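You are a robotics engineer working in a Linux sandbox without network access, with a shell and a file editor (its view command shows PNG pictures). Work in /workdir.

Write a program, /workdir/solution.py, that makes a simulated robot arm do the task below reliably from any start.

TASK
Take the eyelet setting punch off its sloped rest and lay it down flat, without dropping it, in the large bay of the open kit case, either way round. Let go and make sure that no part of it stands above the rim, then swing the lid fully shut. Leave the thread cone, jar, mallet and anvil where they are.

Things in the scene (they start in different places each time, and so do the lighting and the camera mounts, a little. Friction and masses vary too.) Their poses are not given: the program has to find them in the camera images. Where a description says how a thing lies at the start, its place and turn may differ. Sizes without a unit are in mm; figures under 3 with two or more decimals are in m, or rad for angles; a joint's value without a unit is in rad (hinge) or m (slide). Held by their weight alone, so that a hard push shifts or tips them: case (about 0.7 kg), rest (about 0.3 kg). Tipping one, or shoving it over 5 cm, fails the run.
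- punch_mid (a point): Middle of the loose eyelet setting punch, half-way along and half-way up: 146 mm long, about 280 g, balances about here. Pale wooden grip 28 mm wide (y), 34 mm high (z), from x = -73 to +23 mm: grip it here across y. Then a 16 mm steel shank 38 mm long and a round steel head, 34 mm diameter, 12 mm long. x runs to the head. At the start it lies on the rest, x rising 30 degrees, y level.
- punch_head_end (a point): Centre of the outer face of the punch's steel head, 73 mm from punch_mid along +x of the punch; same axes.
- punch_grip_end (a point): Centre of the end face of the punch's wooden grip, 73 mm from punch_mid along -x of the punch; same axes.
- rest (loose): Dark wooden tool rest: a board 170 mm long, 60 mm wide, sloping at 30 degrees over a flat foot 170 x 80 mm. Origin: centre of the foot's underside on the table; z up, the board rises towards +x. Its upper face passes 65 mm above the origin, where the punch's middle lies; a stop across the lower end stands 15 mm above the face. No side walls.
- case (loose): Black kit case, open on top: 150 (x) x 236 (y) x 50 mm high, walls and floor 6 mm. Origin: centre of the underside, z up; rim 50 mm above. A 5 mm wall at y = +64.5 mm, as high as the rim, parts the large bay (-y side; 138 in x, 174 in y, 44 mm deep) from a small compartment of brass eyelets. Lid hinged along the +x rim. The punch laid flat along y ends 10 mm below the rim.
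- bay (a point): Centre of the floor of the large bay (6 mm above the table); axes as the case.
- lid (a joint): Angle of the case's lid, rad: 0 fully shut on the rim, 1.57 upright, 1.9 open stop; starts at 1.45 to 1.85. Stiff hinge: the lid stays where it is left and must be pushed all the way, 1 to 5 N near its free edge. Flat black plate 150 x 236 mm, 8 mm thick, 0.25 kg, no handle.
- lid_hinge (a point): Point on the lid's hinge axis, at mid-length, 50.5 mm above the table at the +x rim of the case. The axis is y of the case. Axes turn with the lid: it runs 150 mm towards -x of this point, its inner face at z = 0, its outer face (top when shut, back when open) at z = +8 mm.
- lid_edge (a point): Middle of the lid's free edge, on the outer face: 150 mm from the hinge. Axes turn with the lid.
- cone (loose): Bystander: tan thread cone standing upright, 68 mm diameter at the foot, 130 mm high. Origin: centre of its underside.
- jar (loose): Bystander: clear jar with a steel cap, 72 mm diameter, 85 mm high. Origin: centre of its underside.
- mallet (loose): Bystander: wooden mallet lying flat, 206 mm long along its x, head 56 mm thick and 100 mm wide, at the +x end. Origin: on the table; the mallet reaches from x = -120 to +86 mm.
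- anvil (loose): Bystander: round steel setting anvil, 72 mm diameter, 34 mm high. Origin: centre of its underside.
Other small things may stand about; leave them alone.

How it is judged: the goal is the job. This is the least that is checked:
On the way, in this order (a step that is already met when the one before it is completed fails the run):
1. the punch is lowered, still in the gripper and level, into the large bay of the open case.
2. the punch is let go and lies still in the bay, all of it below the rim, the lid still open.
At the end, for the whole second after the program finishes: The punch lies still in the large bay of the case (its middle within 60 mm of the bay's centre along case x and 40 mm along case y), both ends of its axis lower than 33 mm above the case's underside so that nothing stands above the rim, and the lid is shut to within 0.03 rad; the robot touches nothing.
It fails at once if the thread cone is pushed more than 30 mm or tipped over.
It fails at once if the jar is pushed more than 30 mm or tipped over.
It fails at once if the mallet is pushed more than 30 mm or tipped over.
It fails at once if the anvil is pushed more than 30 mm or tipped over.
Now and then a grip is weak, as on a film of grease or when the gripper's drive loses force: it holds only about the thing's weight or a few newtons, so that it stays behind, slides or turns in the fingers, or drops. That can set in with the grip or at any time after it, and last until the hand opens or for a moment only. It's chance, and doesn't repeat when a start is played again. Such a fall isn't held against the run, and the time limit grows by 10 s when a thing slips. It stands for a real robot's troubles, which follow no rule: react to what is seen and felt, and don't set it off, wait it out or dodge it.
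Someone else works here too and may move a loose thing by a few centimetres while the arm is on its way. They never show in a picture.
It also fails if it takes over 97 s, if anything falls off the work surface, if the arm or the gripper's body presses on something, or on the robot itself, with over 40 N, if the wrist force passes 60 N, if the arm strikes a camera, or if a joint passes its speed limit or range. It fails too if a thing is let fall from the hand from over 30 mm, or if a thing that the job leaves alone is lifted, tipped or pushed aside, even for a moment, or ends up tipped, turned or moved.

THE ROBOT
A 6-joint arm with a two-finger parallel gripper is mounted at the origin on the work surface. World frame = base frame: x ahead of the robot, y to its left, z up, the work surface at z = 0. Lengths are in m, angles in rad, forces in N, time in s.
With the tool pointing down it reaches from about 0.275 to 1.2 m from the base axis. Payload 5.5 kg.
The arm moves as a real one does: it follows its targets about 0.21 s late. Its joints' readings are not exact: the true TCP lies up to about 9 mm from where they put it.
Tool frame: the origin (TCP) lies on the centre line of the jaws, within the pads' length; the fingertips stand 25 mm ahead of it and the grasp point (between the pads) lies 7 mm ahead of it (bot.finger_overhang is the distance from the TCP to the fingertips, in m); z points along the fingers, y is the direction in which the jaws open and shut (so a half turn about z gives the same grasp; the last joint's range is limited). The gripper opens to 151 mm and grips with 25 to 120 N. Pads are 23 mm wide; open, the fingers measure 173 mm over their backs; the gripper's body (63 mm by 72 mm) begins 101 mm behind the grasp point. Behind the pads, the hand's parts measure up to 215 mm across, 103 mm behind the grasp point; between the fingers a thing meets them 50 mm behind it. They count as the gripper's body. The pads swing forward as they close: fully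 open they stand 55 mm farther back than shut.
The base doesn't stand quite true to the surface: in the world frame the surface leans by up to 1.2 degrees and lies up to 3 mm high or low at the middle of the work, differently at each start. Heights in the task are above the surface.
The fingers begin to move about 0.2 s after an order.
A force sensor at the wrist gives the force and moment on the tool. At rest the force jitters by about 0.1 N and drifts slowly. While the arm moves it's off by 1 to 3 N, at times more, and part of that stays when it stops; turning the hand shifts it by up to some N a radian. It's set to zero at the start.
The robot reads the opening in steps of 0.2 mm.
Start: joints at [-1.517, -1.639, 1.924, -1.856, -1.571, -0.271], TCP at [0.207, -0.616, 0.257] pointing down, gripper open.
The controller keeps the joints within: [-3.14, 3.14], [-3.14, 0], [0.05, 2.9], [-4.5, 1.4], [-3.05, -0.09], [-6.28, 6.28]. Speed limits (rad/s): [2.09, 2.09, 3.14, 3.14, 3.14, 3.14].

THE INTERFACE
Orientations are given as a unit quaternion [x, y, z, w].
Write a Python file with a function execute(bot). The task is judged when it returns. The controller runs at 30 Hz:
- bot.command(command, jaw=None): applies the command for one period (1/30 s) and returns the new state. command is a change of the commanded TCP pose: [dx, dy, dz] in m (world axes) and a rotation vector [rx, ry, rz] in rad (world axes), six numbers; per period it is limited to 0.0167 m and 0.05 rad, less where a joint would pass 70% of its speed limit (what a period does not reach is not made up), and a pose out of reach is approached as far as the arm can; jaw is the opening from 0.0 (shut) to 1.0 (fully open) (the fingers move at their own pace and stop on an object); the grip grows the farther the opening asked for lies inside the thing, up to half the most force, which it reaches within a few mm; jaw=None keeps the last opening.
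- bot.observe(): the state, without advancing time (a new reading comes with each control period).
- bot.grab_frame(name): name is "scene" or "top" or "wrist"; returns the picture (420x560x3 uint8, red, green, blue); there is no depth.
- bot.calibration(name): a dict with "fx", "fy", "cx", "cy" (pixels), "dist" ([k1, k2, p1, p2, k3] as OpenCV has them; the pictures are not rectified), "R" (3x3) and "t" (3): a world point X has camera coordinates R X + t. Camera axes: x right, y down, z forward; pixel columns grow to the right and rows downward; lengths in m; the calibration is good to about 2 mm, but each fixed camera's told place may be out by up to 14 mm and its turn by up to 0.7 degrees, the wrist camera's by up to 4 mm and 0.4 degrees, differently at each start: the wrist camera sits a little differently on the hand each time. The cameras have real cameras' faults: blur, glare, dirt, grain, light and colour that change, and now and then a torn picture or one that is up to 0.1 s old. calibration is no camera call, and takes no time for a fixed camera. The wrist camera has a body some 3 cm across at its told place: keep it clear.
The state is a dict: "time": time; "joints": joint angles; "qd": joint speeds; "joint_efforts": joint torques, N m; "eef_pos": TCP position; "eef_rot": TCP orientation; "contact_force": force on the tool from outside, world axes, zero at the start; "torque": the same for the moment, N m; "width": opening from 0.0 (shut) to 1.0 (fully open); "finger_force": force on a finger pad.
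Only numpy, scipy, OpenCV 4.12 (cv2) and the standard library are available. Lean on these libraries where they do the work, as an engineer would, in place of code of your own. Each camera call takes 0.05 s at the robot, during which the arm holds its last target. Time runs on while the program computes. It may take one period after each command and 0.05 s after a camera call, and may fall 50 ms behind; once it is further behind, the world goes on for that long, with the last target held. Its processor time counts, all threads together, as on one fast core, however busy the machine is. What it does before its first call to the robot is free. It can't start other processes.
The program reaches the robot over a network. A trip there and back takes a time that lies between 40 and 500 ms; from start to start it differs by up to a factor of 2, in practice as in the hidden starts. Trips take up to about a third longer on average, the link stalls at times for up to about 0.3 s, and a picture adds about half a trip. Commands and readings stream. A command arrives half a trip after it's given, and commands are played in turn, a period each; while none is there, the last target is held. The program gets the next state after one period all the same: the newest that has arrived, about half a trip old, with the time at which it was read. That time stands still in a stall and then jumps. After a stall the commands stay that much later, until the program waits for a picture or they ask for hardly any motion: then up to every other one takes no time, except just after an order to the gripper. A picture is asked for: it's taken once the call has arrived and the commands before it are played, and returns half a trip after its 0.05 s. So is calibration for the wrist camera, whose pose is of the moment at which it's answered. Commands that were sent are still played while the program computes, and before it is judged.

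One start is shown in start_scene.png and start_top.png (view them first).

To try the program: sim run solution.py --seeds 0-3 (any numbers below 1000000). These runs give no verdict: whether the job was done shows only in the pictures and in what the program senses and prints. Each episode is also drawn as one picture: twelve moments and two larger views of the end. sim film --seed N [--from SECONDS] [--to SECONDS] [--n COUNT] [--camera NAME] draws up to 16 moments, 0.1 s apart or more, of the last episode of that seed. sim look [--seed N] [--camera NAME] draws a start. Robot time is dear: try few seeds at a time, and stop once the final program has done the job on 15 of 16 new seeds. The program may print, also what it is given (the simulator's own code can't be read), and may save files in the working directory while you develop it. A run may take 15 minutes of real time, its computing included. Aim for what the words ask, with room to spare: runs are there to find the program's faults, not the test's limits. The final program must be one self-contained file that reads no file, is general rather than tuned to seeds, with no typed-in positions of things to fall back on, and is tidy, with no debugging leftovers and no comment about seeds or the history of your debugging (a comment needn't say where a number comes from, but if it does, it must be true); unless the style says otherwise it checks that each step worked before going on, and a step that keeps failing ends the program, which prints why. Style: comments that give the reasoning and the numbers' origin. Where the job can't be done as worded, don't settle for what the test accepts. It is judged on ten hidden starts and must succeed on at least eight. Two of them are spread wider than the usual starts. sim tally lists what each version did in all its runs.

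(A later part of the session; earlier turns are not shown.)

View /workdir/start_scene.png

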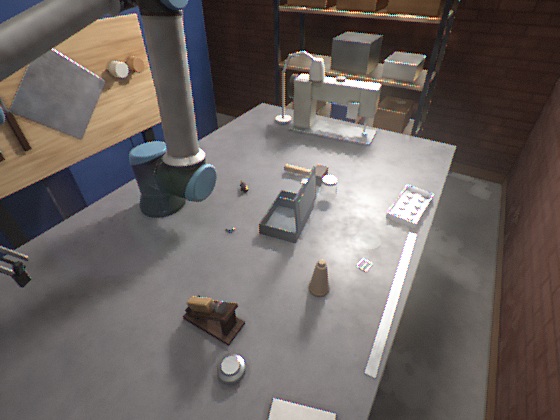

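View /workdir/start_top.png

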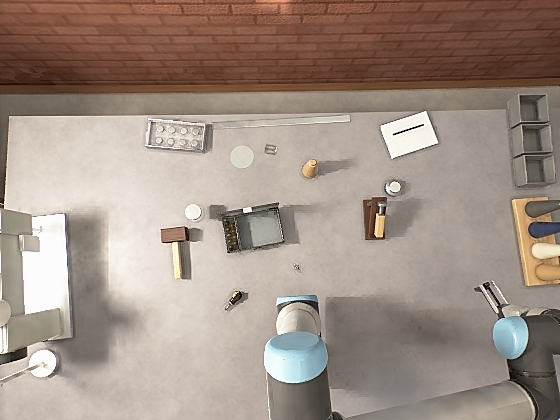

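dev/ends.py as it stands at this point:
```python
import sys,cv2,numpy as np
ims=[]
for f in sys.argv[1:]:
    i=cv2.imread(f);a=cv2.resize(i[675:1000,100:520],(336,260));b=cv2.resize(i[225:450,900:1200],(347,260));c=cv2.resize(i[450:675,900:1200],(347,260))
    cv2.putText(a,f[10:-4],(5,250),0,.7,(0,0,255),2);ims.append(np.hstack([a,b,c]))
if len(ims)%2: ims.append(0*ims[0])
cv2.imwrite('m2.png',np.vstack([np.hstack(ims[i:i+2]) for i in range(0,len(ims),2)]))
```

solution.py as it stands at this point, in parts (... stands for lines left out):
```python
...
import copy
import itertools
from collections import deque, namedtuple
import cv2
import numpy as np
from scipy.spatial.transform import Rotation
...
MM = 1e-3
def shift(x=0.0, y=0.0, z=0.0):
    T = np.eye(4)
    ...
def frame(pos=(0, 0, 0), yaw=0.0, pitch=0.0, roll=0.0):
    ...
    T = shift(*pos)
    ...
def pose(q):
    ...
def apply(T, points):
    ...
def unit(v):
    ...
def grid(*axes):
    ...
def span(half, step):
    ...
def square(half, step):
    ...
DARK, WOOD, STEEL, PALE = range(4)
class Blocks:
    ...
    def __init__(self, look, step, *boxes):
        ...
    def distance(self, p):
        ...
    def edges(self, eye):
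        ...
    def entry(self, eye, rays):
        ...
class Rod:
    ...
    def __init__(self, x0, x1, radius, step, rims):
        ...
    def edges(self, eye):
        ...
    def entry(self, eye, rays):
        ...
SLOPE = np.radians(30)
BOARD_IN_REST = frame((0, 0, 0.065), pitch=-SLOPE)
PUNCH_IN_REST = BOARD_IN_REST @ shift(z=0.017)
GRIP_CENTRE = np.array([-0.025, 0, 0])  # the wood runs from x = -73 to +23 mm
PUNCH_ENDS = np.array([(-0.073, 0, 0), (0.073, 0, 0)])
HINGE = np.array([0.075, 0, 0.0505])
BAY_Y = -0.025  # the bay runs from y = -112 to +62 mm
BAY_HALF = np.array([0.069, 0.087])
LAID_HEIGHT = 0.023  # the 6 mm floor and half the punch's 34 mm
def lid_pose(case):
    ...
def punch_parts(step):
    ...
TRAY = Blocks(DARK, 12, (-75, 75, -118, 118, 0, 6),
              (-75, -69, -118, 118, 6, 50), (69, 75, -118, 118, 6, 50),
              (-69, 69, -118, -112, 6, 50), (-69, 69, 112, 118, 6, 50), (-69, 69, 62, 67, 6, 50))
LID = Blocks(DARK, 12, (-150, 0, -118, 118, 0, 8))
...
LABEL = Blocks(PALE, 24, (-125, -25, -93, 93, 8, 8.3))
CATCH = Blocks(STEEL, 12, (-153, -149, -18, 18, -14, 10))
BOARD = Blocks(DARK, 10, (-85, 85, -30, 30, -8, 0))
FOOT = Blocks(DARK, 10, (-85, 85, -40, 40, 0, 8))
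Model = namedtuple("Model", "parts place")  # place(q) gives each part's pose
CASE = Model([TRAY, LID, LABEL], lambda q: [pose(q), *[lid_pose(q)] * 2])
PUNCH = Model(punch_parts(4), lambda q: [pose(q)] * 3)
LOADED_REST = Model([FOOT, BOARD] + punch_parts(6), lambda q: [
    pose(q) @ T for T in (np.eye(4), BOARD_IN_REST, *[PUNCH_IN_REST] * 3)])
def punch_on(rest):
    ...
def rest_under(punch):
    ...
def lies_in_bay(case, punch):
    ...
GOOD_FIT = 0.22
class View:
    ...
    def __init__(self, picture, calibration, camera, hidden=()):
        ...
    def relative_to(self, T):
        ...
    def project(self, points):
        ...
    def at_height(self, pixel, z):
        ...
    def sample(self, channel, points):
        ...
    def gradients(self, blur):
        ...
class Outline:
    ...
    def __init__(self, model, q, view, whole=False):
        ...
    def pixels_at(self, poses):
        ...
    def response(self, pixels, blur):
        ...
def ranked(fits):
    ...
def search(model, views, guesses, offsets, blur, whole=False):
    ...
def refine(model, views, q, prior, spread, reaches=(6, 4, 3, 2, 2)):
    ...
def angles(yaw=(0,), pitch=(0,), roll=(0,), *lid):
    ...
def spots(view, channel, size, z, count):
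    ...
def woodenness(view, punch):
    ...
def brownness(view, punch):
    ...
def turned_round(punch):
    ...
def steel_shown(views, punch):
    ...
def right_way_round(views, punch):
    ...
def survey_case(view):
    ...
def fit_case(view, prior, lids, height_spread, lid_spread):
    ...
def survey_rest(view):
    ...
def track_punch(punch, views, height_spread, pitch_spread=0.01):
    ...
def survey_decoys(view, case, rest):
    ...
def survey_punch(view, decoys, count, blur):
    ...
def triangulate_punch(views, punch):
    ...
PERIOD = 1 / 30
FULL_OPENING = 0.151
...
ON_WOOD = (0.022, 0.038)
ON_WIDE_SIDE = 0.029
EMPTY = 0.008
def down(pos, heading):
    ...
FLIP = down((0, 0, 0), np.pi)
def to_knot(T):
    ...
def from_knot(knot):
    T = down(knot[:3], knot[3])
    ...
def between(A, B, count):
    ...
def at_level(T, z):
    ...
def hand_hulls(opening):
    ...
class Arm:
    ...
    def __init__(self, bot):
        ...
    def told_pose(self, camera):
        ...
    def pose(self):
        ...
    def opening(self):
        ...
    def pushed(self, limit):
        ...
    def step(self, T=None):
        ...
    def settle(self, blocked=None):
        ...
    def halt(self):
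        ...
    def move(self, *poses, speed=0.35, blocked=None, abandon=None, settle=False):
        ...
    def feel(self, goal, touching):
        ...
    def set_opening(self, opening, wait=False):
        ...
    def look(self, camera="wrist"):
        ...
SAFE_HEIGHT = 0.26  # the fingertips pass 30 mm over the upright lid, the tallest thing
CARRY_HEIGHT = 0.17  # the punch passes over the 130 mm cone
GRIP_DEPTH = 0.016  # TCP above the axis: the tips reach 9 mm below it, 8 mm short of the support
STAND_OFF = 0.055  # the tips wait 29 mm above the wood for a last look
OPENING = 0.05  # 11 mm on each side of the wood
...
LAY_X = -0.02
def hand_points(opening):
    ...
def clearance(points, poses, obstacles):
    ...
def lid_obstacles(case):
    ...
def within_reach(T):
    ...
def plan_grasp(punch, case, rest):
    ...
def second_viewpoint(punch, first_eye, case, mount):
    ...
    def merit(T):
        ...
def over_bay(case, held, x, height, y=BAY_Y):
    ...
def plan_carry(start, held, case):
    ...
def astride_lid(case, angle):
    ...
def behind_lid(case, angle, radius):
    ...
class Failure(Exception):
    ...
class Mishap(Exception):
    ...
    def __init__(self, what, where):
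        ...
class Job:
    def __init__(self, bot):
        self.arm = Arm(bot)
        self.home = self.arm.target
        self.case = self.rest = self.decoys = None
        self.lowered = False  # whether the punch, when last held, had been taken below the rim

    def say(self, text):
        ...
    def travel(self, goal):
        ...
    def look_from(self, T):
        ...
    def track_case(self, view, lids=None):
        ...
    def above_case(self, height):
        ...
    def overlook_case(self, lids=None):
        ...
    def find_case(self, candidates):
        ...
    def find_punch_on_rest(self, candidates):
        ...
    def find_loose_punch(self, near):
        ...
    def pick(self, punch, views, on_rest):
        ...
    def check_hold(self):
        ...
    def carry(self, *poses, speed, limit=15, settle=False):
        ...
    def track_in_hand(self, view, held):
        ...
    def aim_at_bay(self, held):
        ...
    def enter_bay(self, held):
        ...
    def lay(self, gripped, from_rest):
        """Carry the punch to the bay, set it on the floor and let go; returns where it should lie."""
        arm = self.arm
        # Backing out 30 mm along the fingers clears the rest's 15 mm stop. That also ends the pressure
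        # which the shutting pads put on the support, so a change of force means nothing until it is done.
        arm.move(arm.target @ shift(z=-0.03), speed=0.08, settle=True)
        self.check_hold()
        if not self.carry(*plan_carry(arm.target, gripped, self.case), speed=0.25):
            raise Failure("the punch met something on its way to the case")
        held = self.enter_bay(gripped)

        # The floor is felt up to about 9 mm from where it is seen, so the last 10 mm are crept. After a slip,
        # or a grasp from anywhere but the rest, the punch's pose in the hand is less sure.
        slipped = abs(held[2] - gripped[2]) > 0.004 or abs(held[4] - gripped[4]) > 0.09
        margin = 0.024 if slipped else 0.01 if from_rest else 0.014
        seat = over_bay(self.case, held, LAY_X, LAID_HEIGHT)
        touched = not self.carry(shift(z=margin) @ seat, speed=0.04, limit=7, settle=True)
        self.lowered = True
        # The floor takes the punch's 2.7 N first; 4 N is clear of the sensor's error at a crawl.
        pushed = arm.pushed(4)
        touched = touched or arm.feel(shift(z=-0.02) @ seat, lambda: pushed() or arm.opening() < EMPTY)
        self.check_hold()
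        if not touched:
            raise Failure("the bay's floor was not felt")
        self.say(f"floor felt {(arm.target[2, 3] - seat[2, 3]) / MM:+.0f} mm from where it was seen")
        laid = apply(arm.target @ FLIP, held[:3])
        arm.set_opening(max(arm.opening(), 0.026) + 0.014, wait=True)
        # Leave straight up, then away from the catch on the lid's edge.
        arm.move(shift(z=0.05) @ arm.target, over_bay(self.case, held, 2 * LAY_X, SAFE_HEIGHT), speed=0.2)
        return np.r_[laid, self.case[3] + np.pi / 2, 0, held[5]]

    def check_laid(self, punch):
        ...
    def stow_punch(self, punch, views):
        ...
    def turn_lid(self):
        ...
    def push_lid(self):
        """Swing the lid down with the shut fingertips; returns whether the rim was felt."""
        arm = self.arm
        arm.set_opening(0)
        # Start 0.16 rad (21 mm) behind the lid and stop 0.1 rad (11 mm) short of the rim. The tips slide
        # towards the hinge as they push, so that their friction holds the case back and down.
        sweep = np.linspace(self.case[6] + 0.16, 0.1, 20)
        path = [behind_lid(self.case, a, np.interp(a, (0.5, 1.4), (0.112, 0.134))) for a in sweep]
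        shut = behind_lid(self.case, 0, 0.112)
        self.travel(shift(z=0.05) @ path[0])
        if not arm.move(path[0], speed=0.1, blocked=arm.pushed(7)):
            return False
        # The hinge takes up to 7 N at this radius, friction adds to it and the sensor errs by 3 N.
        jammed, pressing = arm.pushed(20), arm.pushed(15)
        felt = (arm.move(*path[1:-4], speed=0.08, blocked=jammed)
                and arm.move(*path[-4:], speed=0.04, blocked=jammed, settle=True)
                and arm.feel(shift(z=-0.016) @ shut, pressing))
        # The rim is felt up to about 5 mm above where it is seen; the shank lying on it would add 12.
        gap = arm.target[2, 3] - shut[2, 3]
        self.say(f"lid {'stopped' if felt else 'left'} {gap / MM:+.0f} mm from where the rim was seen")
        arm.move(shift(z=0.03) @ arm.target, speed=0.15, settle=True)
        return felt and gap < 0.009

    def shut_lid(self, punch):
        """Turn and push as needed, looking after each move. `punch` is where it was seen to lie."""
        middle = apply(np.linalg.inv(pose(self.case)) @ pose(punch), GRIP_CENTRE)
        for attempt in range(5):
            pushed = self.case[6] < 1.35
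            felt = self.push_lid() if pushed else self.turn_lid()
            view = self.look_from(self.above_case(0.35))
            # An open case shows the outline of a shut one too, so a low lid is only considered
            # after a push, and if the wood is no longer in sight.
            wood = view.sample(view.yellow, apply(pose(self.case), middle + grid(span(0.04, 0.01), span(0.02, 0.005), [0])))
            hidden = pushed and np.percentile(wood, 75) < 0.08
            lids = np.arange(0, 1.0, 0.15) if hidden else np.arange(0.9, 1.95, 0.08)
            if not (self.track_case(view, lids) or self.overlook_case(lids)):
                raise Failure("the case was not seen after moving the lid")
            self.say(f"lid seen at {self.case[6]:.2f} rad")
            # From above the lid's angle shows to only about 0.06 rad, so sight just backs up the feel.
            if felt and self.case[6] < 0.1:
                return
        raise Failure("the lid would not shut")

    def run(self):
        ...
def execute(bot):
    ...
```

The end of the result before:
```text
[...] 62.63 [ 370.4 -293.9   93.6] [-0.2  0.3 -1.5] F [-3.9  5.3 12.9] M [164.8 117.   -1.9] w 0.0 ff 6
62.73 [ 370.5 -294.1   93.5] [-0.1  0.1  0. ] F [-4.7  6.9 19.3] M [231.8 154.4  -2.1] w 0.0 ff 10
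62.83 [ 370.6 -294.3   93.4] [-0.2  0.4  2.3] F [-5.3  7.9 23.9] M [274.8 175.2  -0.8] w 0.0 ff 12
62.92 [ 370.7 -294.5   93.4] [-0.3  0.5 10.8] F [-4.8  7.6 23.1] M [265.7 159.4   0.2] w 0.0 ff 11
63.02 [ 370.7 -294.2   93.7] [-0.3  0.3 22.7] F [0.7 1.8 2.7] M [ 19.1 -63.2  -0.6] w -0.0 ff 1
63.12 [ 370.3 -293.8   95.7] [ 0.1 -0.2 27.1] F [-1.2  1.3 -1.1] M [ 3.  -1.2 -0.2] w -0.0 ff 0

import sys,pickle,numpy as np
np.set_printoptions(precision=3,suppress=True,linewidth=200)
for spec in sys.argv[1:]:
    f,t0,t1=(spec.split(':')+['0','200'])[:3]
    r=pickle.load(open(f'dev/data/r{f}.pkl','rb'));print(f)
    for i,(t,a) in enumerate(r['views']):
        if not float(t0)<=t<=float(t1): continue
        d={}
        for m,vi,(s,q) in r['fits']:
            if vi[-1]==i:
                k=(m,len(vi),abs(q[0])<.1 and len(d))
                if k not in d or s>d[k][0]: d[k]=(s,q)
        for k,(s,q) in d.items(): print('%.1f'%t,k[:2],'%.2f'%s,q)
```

```bash
cd /workdir && cat > dev/d4.py <<'E'
import sys,pickle,glob,os;sys.path.insert(0,'.')
import numpy as np
for f in sorted(glob.glob('dev/data/r*.pkl'),key=os.path.getmtime):
    r=pickle.load(open(f,'rb'));L=r['log']
    t=np.array([s['time'] for s,_,_ in L]);P=np.array([s['eef_pos'] for s,_,_ in L]);w=np.array([s['width'] for s,_,_ in L])*151
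    C=[(r['views'][vi[-1]][0],s,q) for m,vi,(s,q) in r['fits'] if m=='CASE' and vi[-1]>0]
    if not C: continue
    def case_at(tt):
        c=[x for x in C if x[0]<tt];c=[x for x in c if x[0]==c[-1][0]];return max(c,key=lambda x:x[1])[2]
    q=case_at(200);near=np.linalg.norm(P[:,:2]-q[:2],axis=1)<.09
    a=np.flatnonzero(near&(w>22)&(w<34));b=np.flatnonzero(near&(w<1.5)&(t>35))
    if not len(a) or not len(b): continue
    i=a[P[a,2].argmin()];j=b[P[b,2].argmin()]
    zi,zj=case_at(t[i])[2]*1e3,case_at(t[j])[2]*1e3
    print(f[9:].ljust(12),'w %.0f floorTCP %.1f (case z %.1f -> %.1f) rimTCP %.1f (case z %.1f -> %.1f)  diff %.1f'%(w[i],P[i,2]*1e3,zi,P[i,2]*1e3-39-zi,P[j,2]*1e3,zj,P[j,2]*1e3-83.5-zj,(P[j,2]-P[i,2])*1e3-44.5),q[:2].round(2))
E
python3 dev/d4.py
```

```text
r288016.pkl  w 26 floorTCP 37.0 (case z 0.9 -> -2.9) rimTCP 87.5 (case z 0.5 -> 3.5)  diff 6.0 [ 0.54 -0.27]
r294104.pkl  w 26 floorTCP 38.1 (case z -1.7 -> 0.8) rimTCP 86.2 (case z -0.8 -> 3.5)  diff 3.7 [0.41 0.21]
r847175.pkl  w 26 floorTCP 33.8 (case z 3.4 -> -8.6) rimTCP 86.3 (case z 2.9 -> -0.1)  diff 8.0 [ 0.36 -0.28]
r646081.pkl  w 26 floorTCP 41.4 (case z 3.2 -> -0.8) rimTCP 87.8 (case z 3.1 -> 1.2)  diff 1.9 [0.43 0.34]
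r420974.pkl  w 26 floorTCP 36.5 (case z 4.7 -> -7.2) rimTCP 89.0 (case z 4.1 -> 1.4)  diff 8.0 [ 0.46 -0.24]
r186330.pkl  w 32 floorTCP 32.4 (case z -0.4 -> -6.2) rimTCP 95.0 (case z -0.5 -> 11.9)  diff 18.0 [ 0.46 -0.26]
r535068.pkl  w 26 floorTCP 35.2 (case z -0.4 -> -3.5) rimTCP 86.8 (case z -0.4 -> 3.8)  diff 7.2 [0.46 0.13]
r238458.pkl  w 26 floorTCP 35.2 (case z 5.2 -> -9.0) rimTCP 88.2 (case z 4.6 -> 0.1)  diff 8.5 [0.41 0.14]
r846843.pkl  w 26 floorTCP 37.2 (case z 6.4 -> -8.2) rimTCP 90.3 (case z 6.2 -> 0.6)  diff 8.6 [0.53 0.2 ]
r810956.pkl  w 26 floorTCP 38.0 (case z 2.2 -> -3.2) rimTCP 89.4 (case z 2.3 -> 3.6)  diff 6.9 [ 0.55 -0.11]
r143492.pkl  w 26 floorTCP 40.3 (case z 7.2 -> -6.0) rimTCP 89.9 (case z 5.2 -> 1.2)  diff 5.2 [0.56 0.13]
r574378.pkl  w 26 floorTCP 40.4 (case z 9.5 -> -8.1) rimTCP 89.7 (case z 8.2 -> -2.0)  diff 4.8 [0.52 0.19]
r223677.pkl  w 23 floorTCP 63.8 (case z 3.3 -> 21.5) rimTCP 86.6 (case z 2.1 -> 1.0)  diff -21.8 [0.62 0.27]
r96369.pkl   w 26 floorTCP 32.8 (case z 3.7 -> -9.9) rimTCP 85.1 (case z 1.1 -> 0.6)  diff 7.8 [ 0.44 -0.22]
r438574.pkl  w 34 floorTCP 107.9 (case z 3.6 -> 65.3) rimTCP 90.7 (case z 2.5 -> 4.8)  diff -61.6 [0.41 0.23]
r324671.pkl  w 26 floorTCP 34.3 (case z 4.8 -> -9.5) rimTCP 84.6 (case z 3.6 -> -2.5)  diff 5.8 [0.49 0.14]
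r965321.pkl  w 26 floorTCP 30.5 (case z -3.9 -> -4.7) rimTCP 83.1 (case z -5.4 -> 5.0)  diff 8.1 [ 0.52 -0.25]
r540147.pkl  w 26 floorTCP 39.5 (case z 6.5 -> -6.0) rimTCP 88.5 (case z 5.6 -> -0.6)  diff 4.5 [ 0.55 -0.19]
r38545.pkl   w 26 floorTCP 36.8 (case z -2.6 -> 0.4) rimTCP 86.6 (case z -2.0 -> 5.2)  diff 5.3 [0.6  0.11]
r716704.pkl  w 32 floorTCP 42.9 (case z -1.3 -> 5.2) rimTCP 93.4 (case z 1.3 -> 8.6)  diff 6.0 [ 0.4 -0.3]
```

```bash
cd /workdir && python3 - <<'E'
s=open('solution.py').read()
def rep(a,b):
    global s
    assert s.count(a)==1,(s.count(a),a); s=s.replace(a,b)
rep('''        self.lowered = False  # whether the punch, when last held, had been taken below the rim
''','''        self.lowered = False  # whether the punch, when last held, had been taken below the rim
        self.floor_error = 0.0  # how much higher the bay's floor was felt than seen
''')
rep('''        self.say(f"floor felt {(arm.target[2, 3] - seat[2, 3]) / MM:+.0f} mm from where it was seen")
''','''        self.floor_error = arm.target[2, 3] - seat[2, 3]
        self.say(f"floor felt {self.floor_error / MM:+.0f} mm from where it was seen")
''')
rep('''        arm.set_opening(0)
        # Start 0.16''','''        arm.set_opening(0)
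        # Heights are seen poorly. The rim's error has measured about 6 mm more than the floor's, so the
        # case is taken to stand that much higher, but never lower: being early costs only time.
        case = self.case.copy()
        case[2] += np.clip(self.floor_error + 0.006, 0, 0.012)
        # Start 0.16''')
rep('''        sweep = np.linspace(self.case[6] + 0.16, 0.1, 20)
        path = [behind_lid(self.case, a, np.interp(a, (0.5, 1.4), (0.112, 0.134))) for a in sweep]
        shut = behind_lid(self.case, 0, 0.112)''','''        sweep = np.linspace(case[6] + 0.16, 0.1, 20)
        path = [behind_lid(case, a, np.interp(a, (0.5, 1.4), (0.112, 0.134))) for a in sweep]
        shut = behind_lid(case, 0, 0.112)''')
rep("# The rim is felt up to about 5 mm above where it is seen; the shank lying on it would add 12.","# The rim is felt up to about 5 mm above where it is expected; the shank lying on it would add 12.")
rep('mm from where the rim was seen")','mm from where the rim was expected")')
rep('''            wood = view.sample(view.yellow, apply(pose(self.case), middle + grid(span(0.04, 0.01), span(0.02, 0.005), [0])))
''','''            patch = apply(pose(self.case), middle + grid(span(0.04, 0.01), span(0.02, 0.005), [0]))
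            wood = view.sample(view.yellow, patch)
''')
open('solution.py','w').write(s)
E
python3 -m pyflakes solution.py 2>&1 | head; awk 'length>120' solution.py | wc -l; sim run solution.py --seeds 200-203
```

```text
0
seed 200: ran (54.75 s, 4.62 s of it while the program computed)
  peaks (forces smoothed over 0.04 s; joint_speed as a share of its limit): {'wrist_N': 26.48, 'joint_speed': 0.58}
  printed:
     15.8 s  punch gripped, opening 26 mm
     25.4 s  floor felt +5 mm from where it was seen
     30.2 s  the punch lies flat in the bay
     40.9 s  lid seen at 1.12 rad
     50.2 s  lid stopped -5 mm from where the rim was expected
     53.1 s  lid seen at 0.01 rad
     53.1 s  the lid is shut
seed 201: ran (57.28 s, 4.53 s of it while the program computed)
  peaks (forces smoothed over 0.04 s; joint_speed as a share of its limit): {'wrist_N': 23.14, 'joint_speed': 0.56}
  printed:
     16.4 s  punch gripped, opening 26 mm
     28.7 s  floor felt -5 mm from where it was seen
     33.5 s  the punch lies flat in the bay
     44.1 s  lid seen at 1.08 rad
     52.5 s  lid stopped -0 mm from where the rim was expected
     55.5 s  lid seen at -0.04 rad
     55.5 s  the lid is shut
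seed 202: ran (61.73 s, 4.65 s of it while the program computed)
  peaks (forces smoothed over 0.04 s; joint_speed as a share of its limit): {'wrist_N': 26.69, 'joint_speed': 0.58}
  printed:
     17.4 s  punch gripped, opening 26 mm
     30.8 s  floor felt -4 mm from where it was seen
     35.9 s  the punch lies flat in the bay
     47.4 s  lid seen at 1.09 rad
     56.6 s  lid stopped -0 mm from where the rim was expected
     59.9 s  lid seen at -0.04 rad
     59.9 s  the lid is shut
seed 203: ran (59.38 s, 5.16 s of it while the program computed)
  peaks (forces smoothed over 0.04 s; joint_speed as a share of its limit): {'wrist_N': 27.17, 'joint_speed': 0.57}; upsets: ['case was moved 23 mm at 19.9 s']
  printed:
     17.0 s  punch gripped, opening 26 mm
     29.3 s  floor felt +0 mm from where it was seen
     34.1 s  the punch lies flat in the bay
     46.0 s  lid seen at 1.08 rad
     54.5 s  lid stopped -0 mm from where the rim was expected
     57.6 s  lid seen at -0.03 rad
     57.6 s  the lid is shut
seed 200 drawn, picture: /workdir/pics/film_40_200.png
seed 201 drawn, picture: /workdir/pics/film_40_201.png
seed 202 drawn, picture: /workdir/pics/film_40_202.png
seed 203 drawn, picture: /workdir/pics/film_40_203.png
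4 run
```

```bash
cd /workdir && sim run solution.py --seeds 204-207; python3 dev/ends.py pics/film_*_20[0-7].png
```

View /workdir/m2.png

```text
seed 204: ran (57.58 s, 4.53 s of it while the program computed)
  peaks (forces smoothed over 0.04 s; joint_speed as a share of its limit): {'wrist_N': 26.16, 'joint_speed': 0.57}
  printed:
     16.7 s  punch gripped, opening 26 mm
     27.6 s  floor felt +1 mm from where it was seen
     32.6 s  the punch lies flat in the bay
     43.6 s  lid seen at 1.07 rad
     52.5 s  lid stopped -1 mm from where the rim was expected
     55.8 s  lid seen at 0.01 rad
     55.8 s  the lid is shut
seed 205: ran (58.95 s, 4.95 s of it while the program computed)
  peaks (forces smoothed over 0.04 s; joint_speed as a share of its limit): {'wrist_N': 24.41, 'joint_speed': 0.56}; upsets: ['case was moved 21 mm at 18.9 s']
  printed:
     16.2 s  punch gripped, opening 26 mm
     28.5 s  floor felt -1 mm from where it was seen
     33.3 s  the punch lies flat in the bay
     44.4 s  lid seen at 1.07 rad
     54.0 s  lid stopped -3 mm from where the rim was expected
     57.1 s  lid seen at -0.02 rad
     57.1 s  the lid is shut
seed 206: ran (71.68 s, 5.24 s of it while the program computed)
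  peaks (forces smoothed over 0.04 s; joint_speed as a share of its limit): {'wrist_N': 27.17, 'joint_speed': 0.55}; upsets: ['case was moved 22 mm at 18.4 s']
  printed:
     15.8 s  punch gripped, opening 26 mm
     31.1 s  floor felt -3 mm from where it was seen
     36.1 s  the punch lies flat in the bay
     47.8 s  lid seen at 1.06 rad
     57.1 s  lid stopped -4 mm from where the rim was expected
     60.1 s  lid seen at 0.13 rad
     66.8 s  lid stopped -2 mm from where the rim was expected
     69.9 s  lid seen at -0.06 rad
     69.9 s  the lid is shut
seed 207: ran (61.55 s, 5.14 s of it while the program computed)
  peaks (forces smoothed over 0.04 s; joint_speed as a share of its limit): {'wrist_N': 26.33, 'joint_speed': 0.54}; upsets: ['case was moved 16 mm at 20.6 s']
  printed:
     17.5 s  punch gripped, opening 26 mm
     30.4 s  floor felt +1 mm from where it was seen
     35.5 s  the punch lies flat in the bay
     47.3 s  lid seen at 1.07 rad
     56.6 s  lid stopped -2 mm from where the rim was expected
     59.8 s  lid seen at 0.01 rad
     59.8 s  the lid is shut
seed 204 drawn, picture: /workdir/pics/film_44_204.png
seed 205 drawn, picture: /workdir/pics/film_44_205.png
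seed 206 drawn, picture: /workdir/pics/film_44_206.png
seed 207 drawn, picture: /workdir/pics/film_44_207.png
4 run
```

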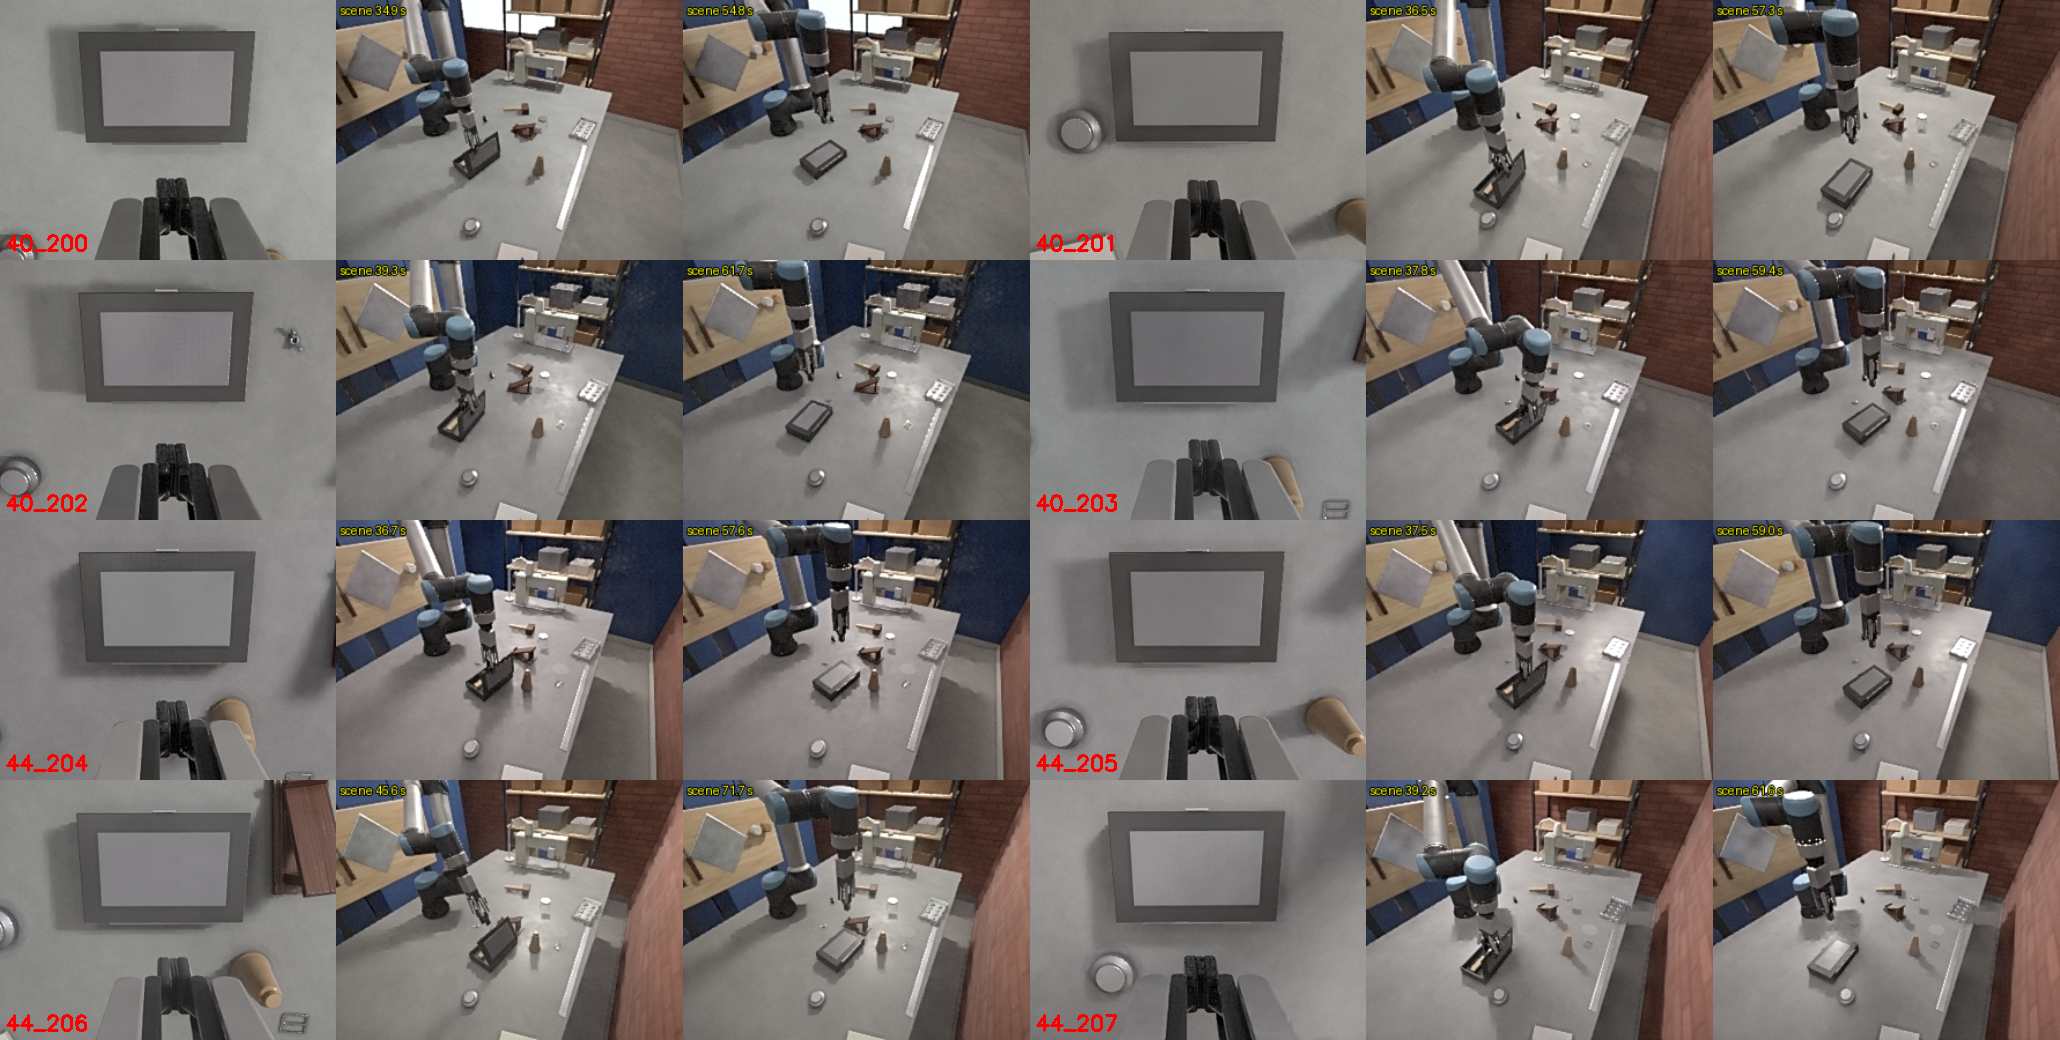

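```bash
cd /workdir && sim run solution.py --seeds 208-211
```

```text
seed 208: ran (59.44 s, 5.56 s of it while the program computed)
  peaks (forces smoothed over 0.04 s; joint_speed as a share of its limit): {'wrist_N': 26.77, 'joint_speed': 0.56}
  printed:
     17.4 s  punch gripped, opening 26 mm
     28.9 s  floor felt -0 mm from where it was seen
     33.9 s  the punch lies flat in the bay
     44.8 s  lid seen at 1.08 rad
     54.4 s  lid stopped -4 mm from where the rim was expected
     57.5 s  lid seen at -0.01 rad
     57.5 s  the lid is shut
seed 209: ran (59.35 s, 4.75 s of it while the program computed)
  peaks (forces smoothed over 0.04 s; joint_speed as a share of its limit): {'wrist_N': 28.28, 'joint_speed': 0.55}
  printed:
     17.8 s  punch gripped, opening 26 mm
     29.3 s  floor felt -1 mm from where it was seen
     34.1 s  the punch lies flat in the bay
     45.2 s  lid seen at 1.08 rad
     54.4 s  lid stopped -2 mm from where the rim was expected
     57.5 s  lid seen at 0.01 rad
     57.5 s  the lid is shut
seed 210: ran (62.58 s, 4.88 s of it while the program computed)
  peaks (forces smoothed over 0.04 s; joint_speed as a share of its limit): {'wrist_N': 24.86, 'joint_speed': 0.48}; upsets: ['case was moved 23 mm at 20.4 s']
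  printed:
     17.3 s  punch gripped, opening 26 mm
     32.1 s  floor felt -10 mm from where it was seen
     37.1 s  the punch lies flat in the bay
     49.1 s  lid seen at 1.07 rad
     57.7 s  lid stopped -0 mm from where the rim was expected
     60.8 s  lid seen at -0.04 rad
     60.8 s  the lid is shut
seed 211: ran (56.63 s, 4.93 s of it while the program computed)
  peaks (forces smoothed over 0.04 s; joint_speed as a share of its limit): {'wrist_N': 24.05, 'joint_speed': 0.54}; upsets: ['case was moved 22 mm at 19.1 s']
  printed:
     16.1 s  punch gripped, opening 26 mm
     26.8 s  floor felt +5 mm from where it was seen
     31.4 s  the punch lies flat in the bay
     42.8 s  lid seen at 1.07 rad
     51.9 s  lid stopped -4 mm from where the rim was expected
     54.8 s  lid seen at 0.02 rad
     54.8 s  the lid is shut
seed 208 drawn, picture: /workdir/pics/film_48_208.png
seed 209 drawn, picture: /workdir/pics/film_48_209.png
seed 210 drawn, picture: /workdir/pics/film_48_210.png
seed 211 drawn, picture: /workdir/pics/film_48_211.png
4 run
```

```bash
cd /workdir && sim run solution.py --seeds 212-215; python3 dev/ends.py pics/film_*_20[89].png pics/film_*_21[0-5].png; sim tally | tail -3
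```

View /workdir/m2.png

```text
seed 212: ran (64.19 s, 5.19 s of it while the program computed)
  peaks (forces smoothed over 0.04 s; joint_speed as a share of its limit): {'wrist_N': 25.9, 'joint_speed': 0.51}
  printed:
     18.6 s  punch gripped, opening 26 mm
     33.3 s  floor felt -0 mm from where it was seen
     38.3 s  the punch lies flat in the bay
     50.0 s  lid seen at 1.09 rad
     59.2 s  lid stopped -1 mm from where the rim was expected
     62.3 s  lid seen at 0.02 rad
     62.3 s  the lid is shut
seed 213: ran (62.34 s, 5.4 s of it while the program computed)
  peaks (forces smoothed over 0.04 s; joint_speed as a share of its limit): {'wrist_N': 24.68, 'joint_speed': 0.49}
  printed:
     18.9 s  punch gripped, opening 26 mm
     30.8 s  floor felt +5 mm from where it was seen
     35.8 s  the punch lies flat in the bay
     47.4 s  lid seen at 1.03 rad
     57.3 s  lid stopped -3 mm from where the rim was expected
     60.5 s  lid seen at 0.05 rad
     60.5 s  the lid is shut
seed 214: ran (59.9 s, 5.72 s of it while the program computed)
  peaks (forces smoothed over 0.04 s; joint_speed as a share of its limit): {'wrist_N': 27.18, 'joint_speed': 0.57}; upsets: ['case was moved 24 mm at 19.9 s']
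  printed:
     15.9 s  punch gripped, opening 26 mm
     29.9 s  floor felt -5 mm from where it was seen
     34.6 s  the punch lies flat in the bay
     46.4 s  lid seen at 1.07 rad
     55.1 s  lid stopped -1 mm from where the rim was expected
     58.0 s  lid seen at -0.04 rad
     58.0 s  the lid is shut
seed 215: ran (59.89 s, 5.46 s of it while the program computed)
  peaks (forces smoothed over 0.04 s; joint_speed as a share of its limit): {'wrist_N': 26.19, 'joint_speed': 0.5}; upsets: ['case was moved 25 mm at 19.9 s']
  printed:
     16.4 s  punch gripped, opening 26 mm
     30.8 s  floor felt +1 mm from where it was seen
     35.7 s  the punch lies flat in the bay
     46.6 s  lid seen at 1.07 rad
     55.0 s  lid stopped -0 mm from where the rim was expected
     58.0 s  lid seen at 0.02 rad
     58.0 s  the lid is shut
seed 212 drawn, picture: /workdir/pics/film_52_212.png
seed 213 drawn, picture: /workdir/pics/film_52_213.png
seed 214 drawn, picture: /workdir/pics/film_52_214.png
seed 215 drawn, picture: /workdir/pics/film_52_215.png
4 run
version 23, dev/run.py: 1 runs, on seeds 103; peak wrist force 25 N, highest fall 0 mm, largest shift of a thing to be left alone 1 mm
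version 24, dev/drop55.py: 1 runs, on seeds 36; peak wrist force 26 N, highest fall 76 mm, largest shift of a thing to be left alone 2 mm
version 25, solution.py as it stands: 16 runs, on seeds 200-215; peak wrist force 28 N, highest fall 0 mm, largest shift of a thing to be left alone 2 mm
```

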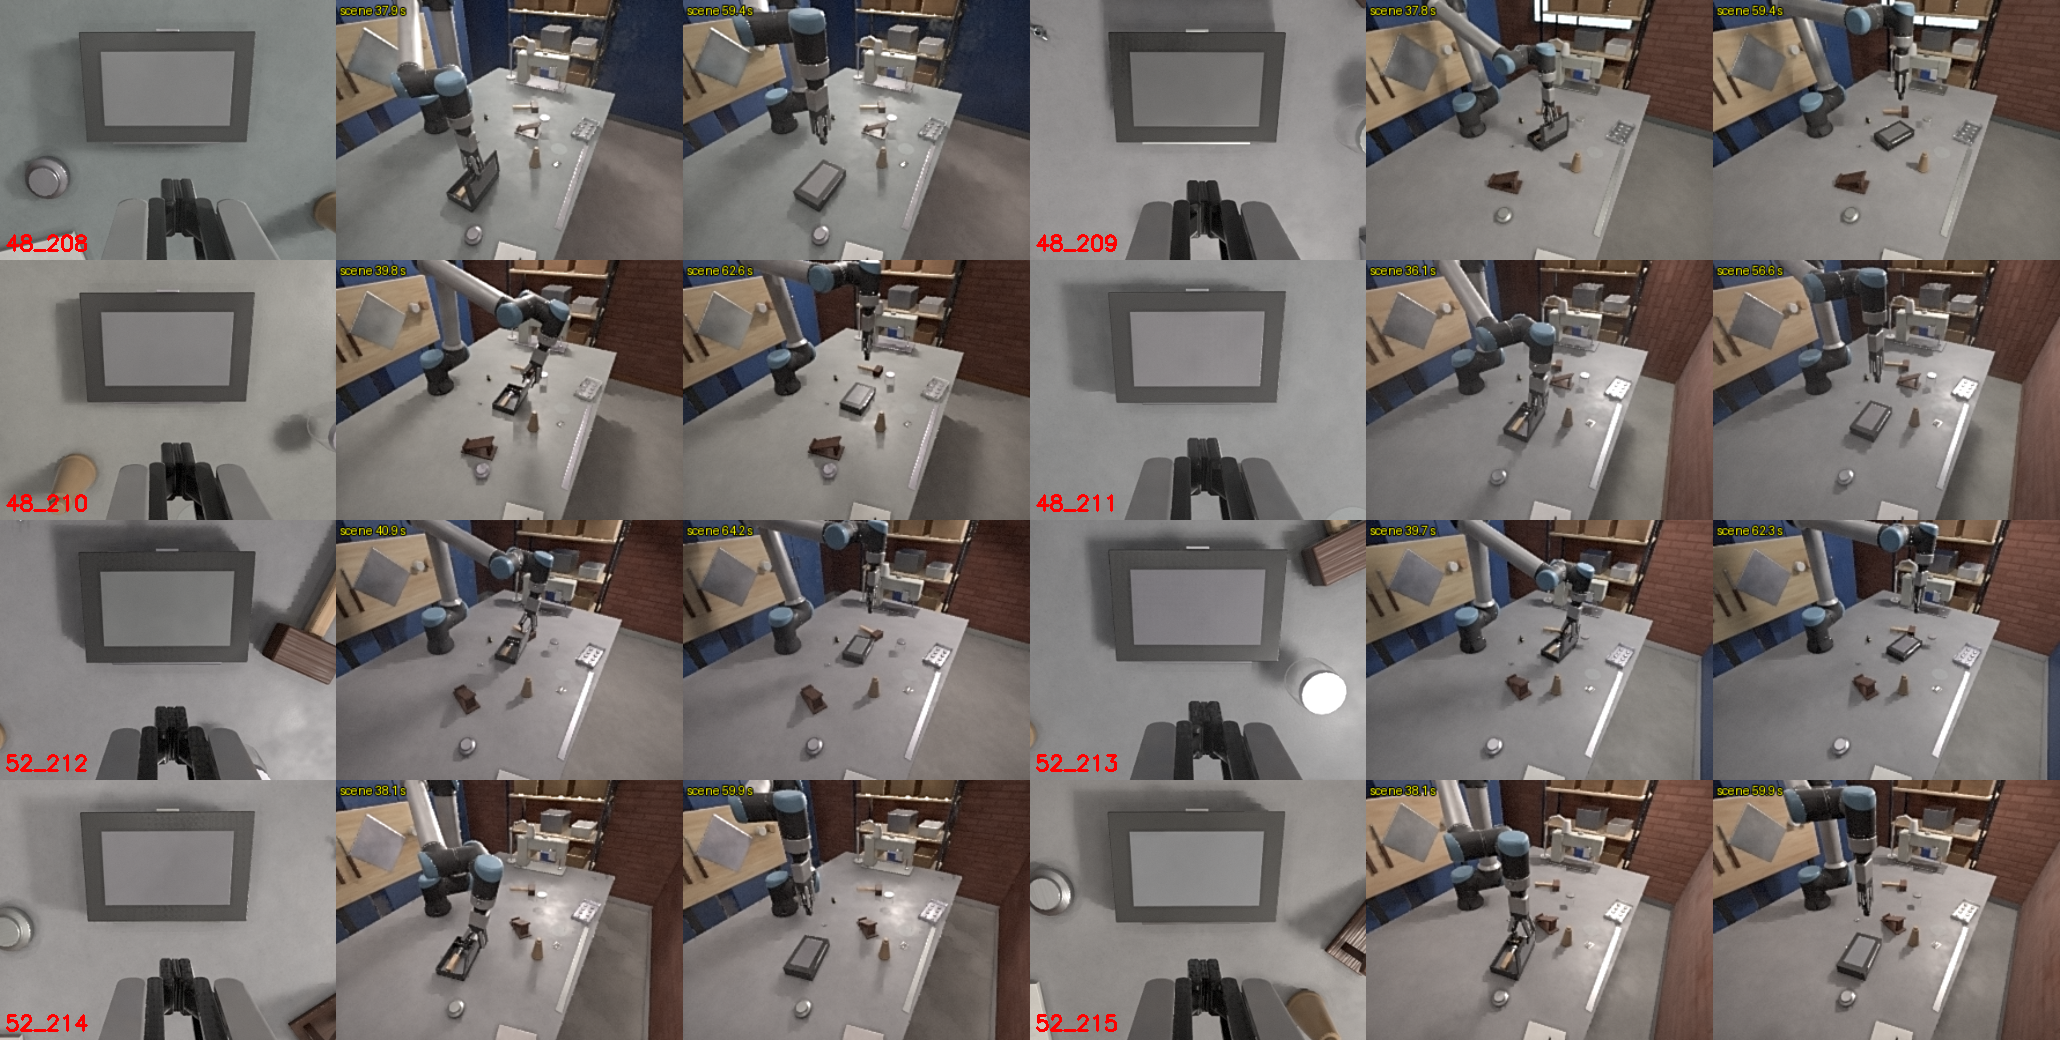

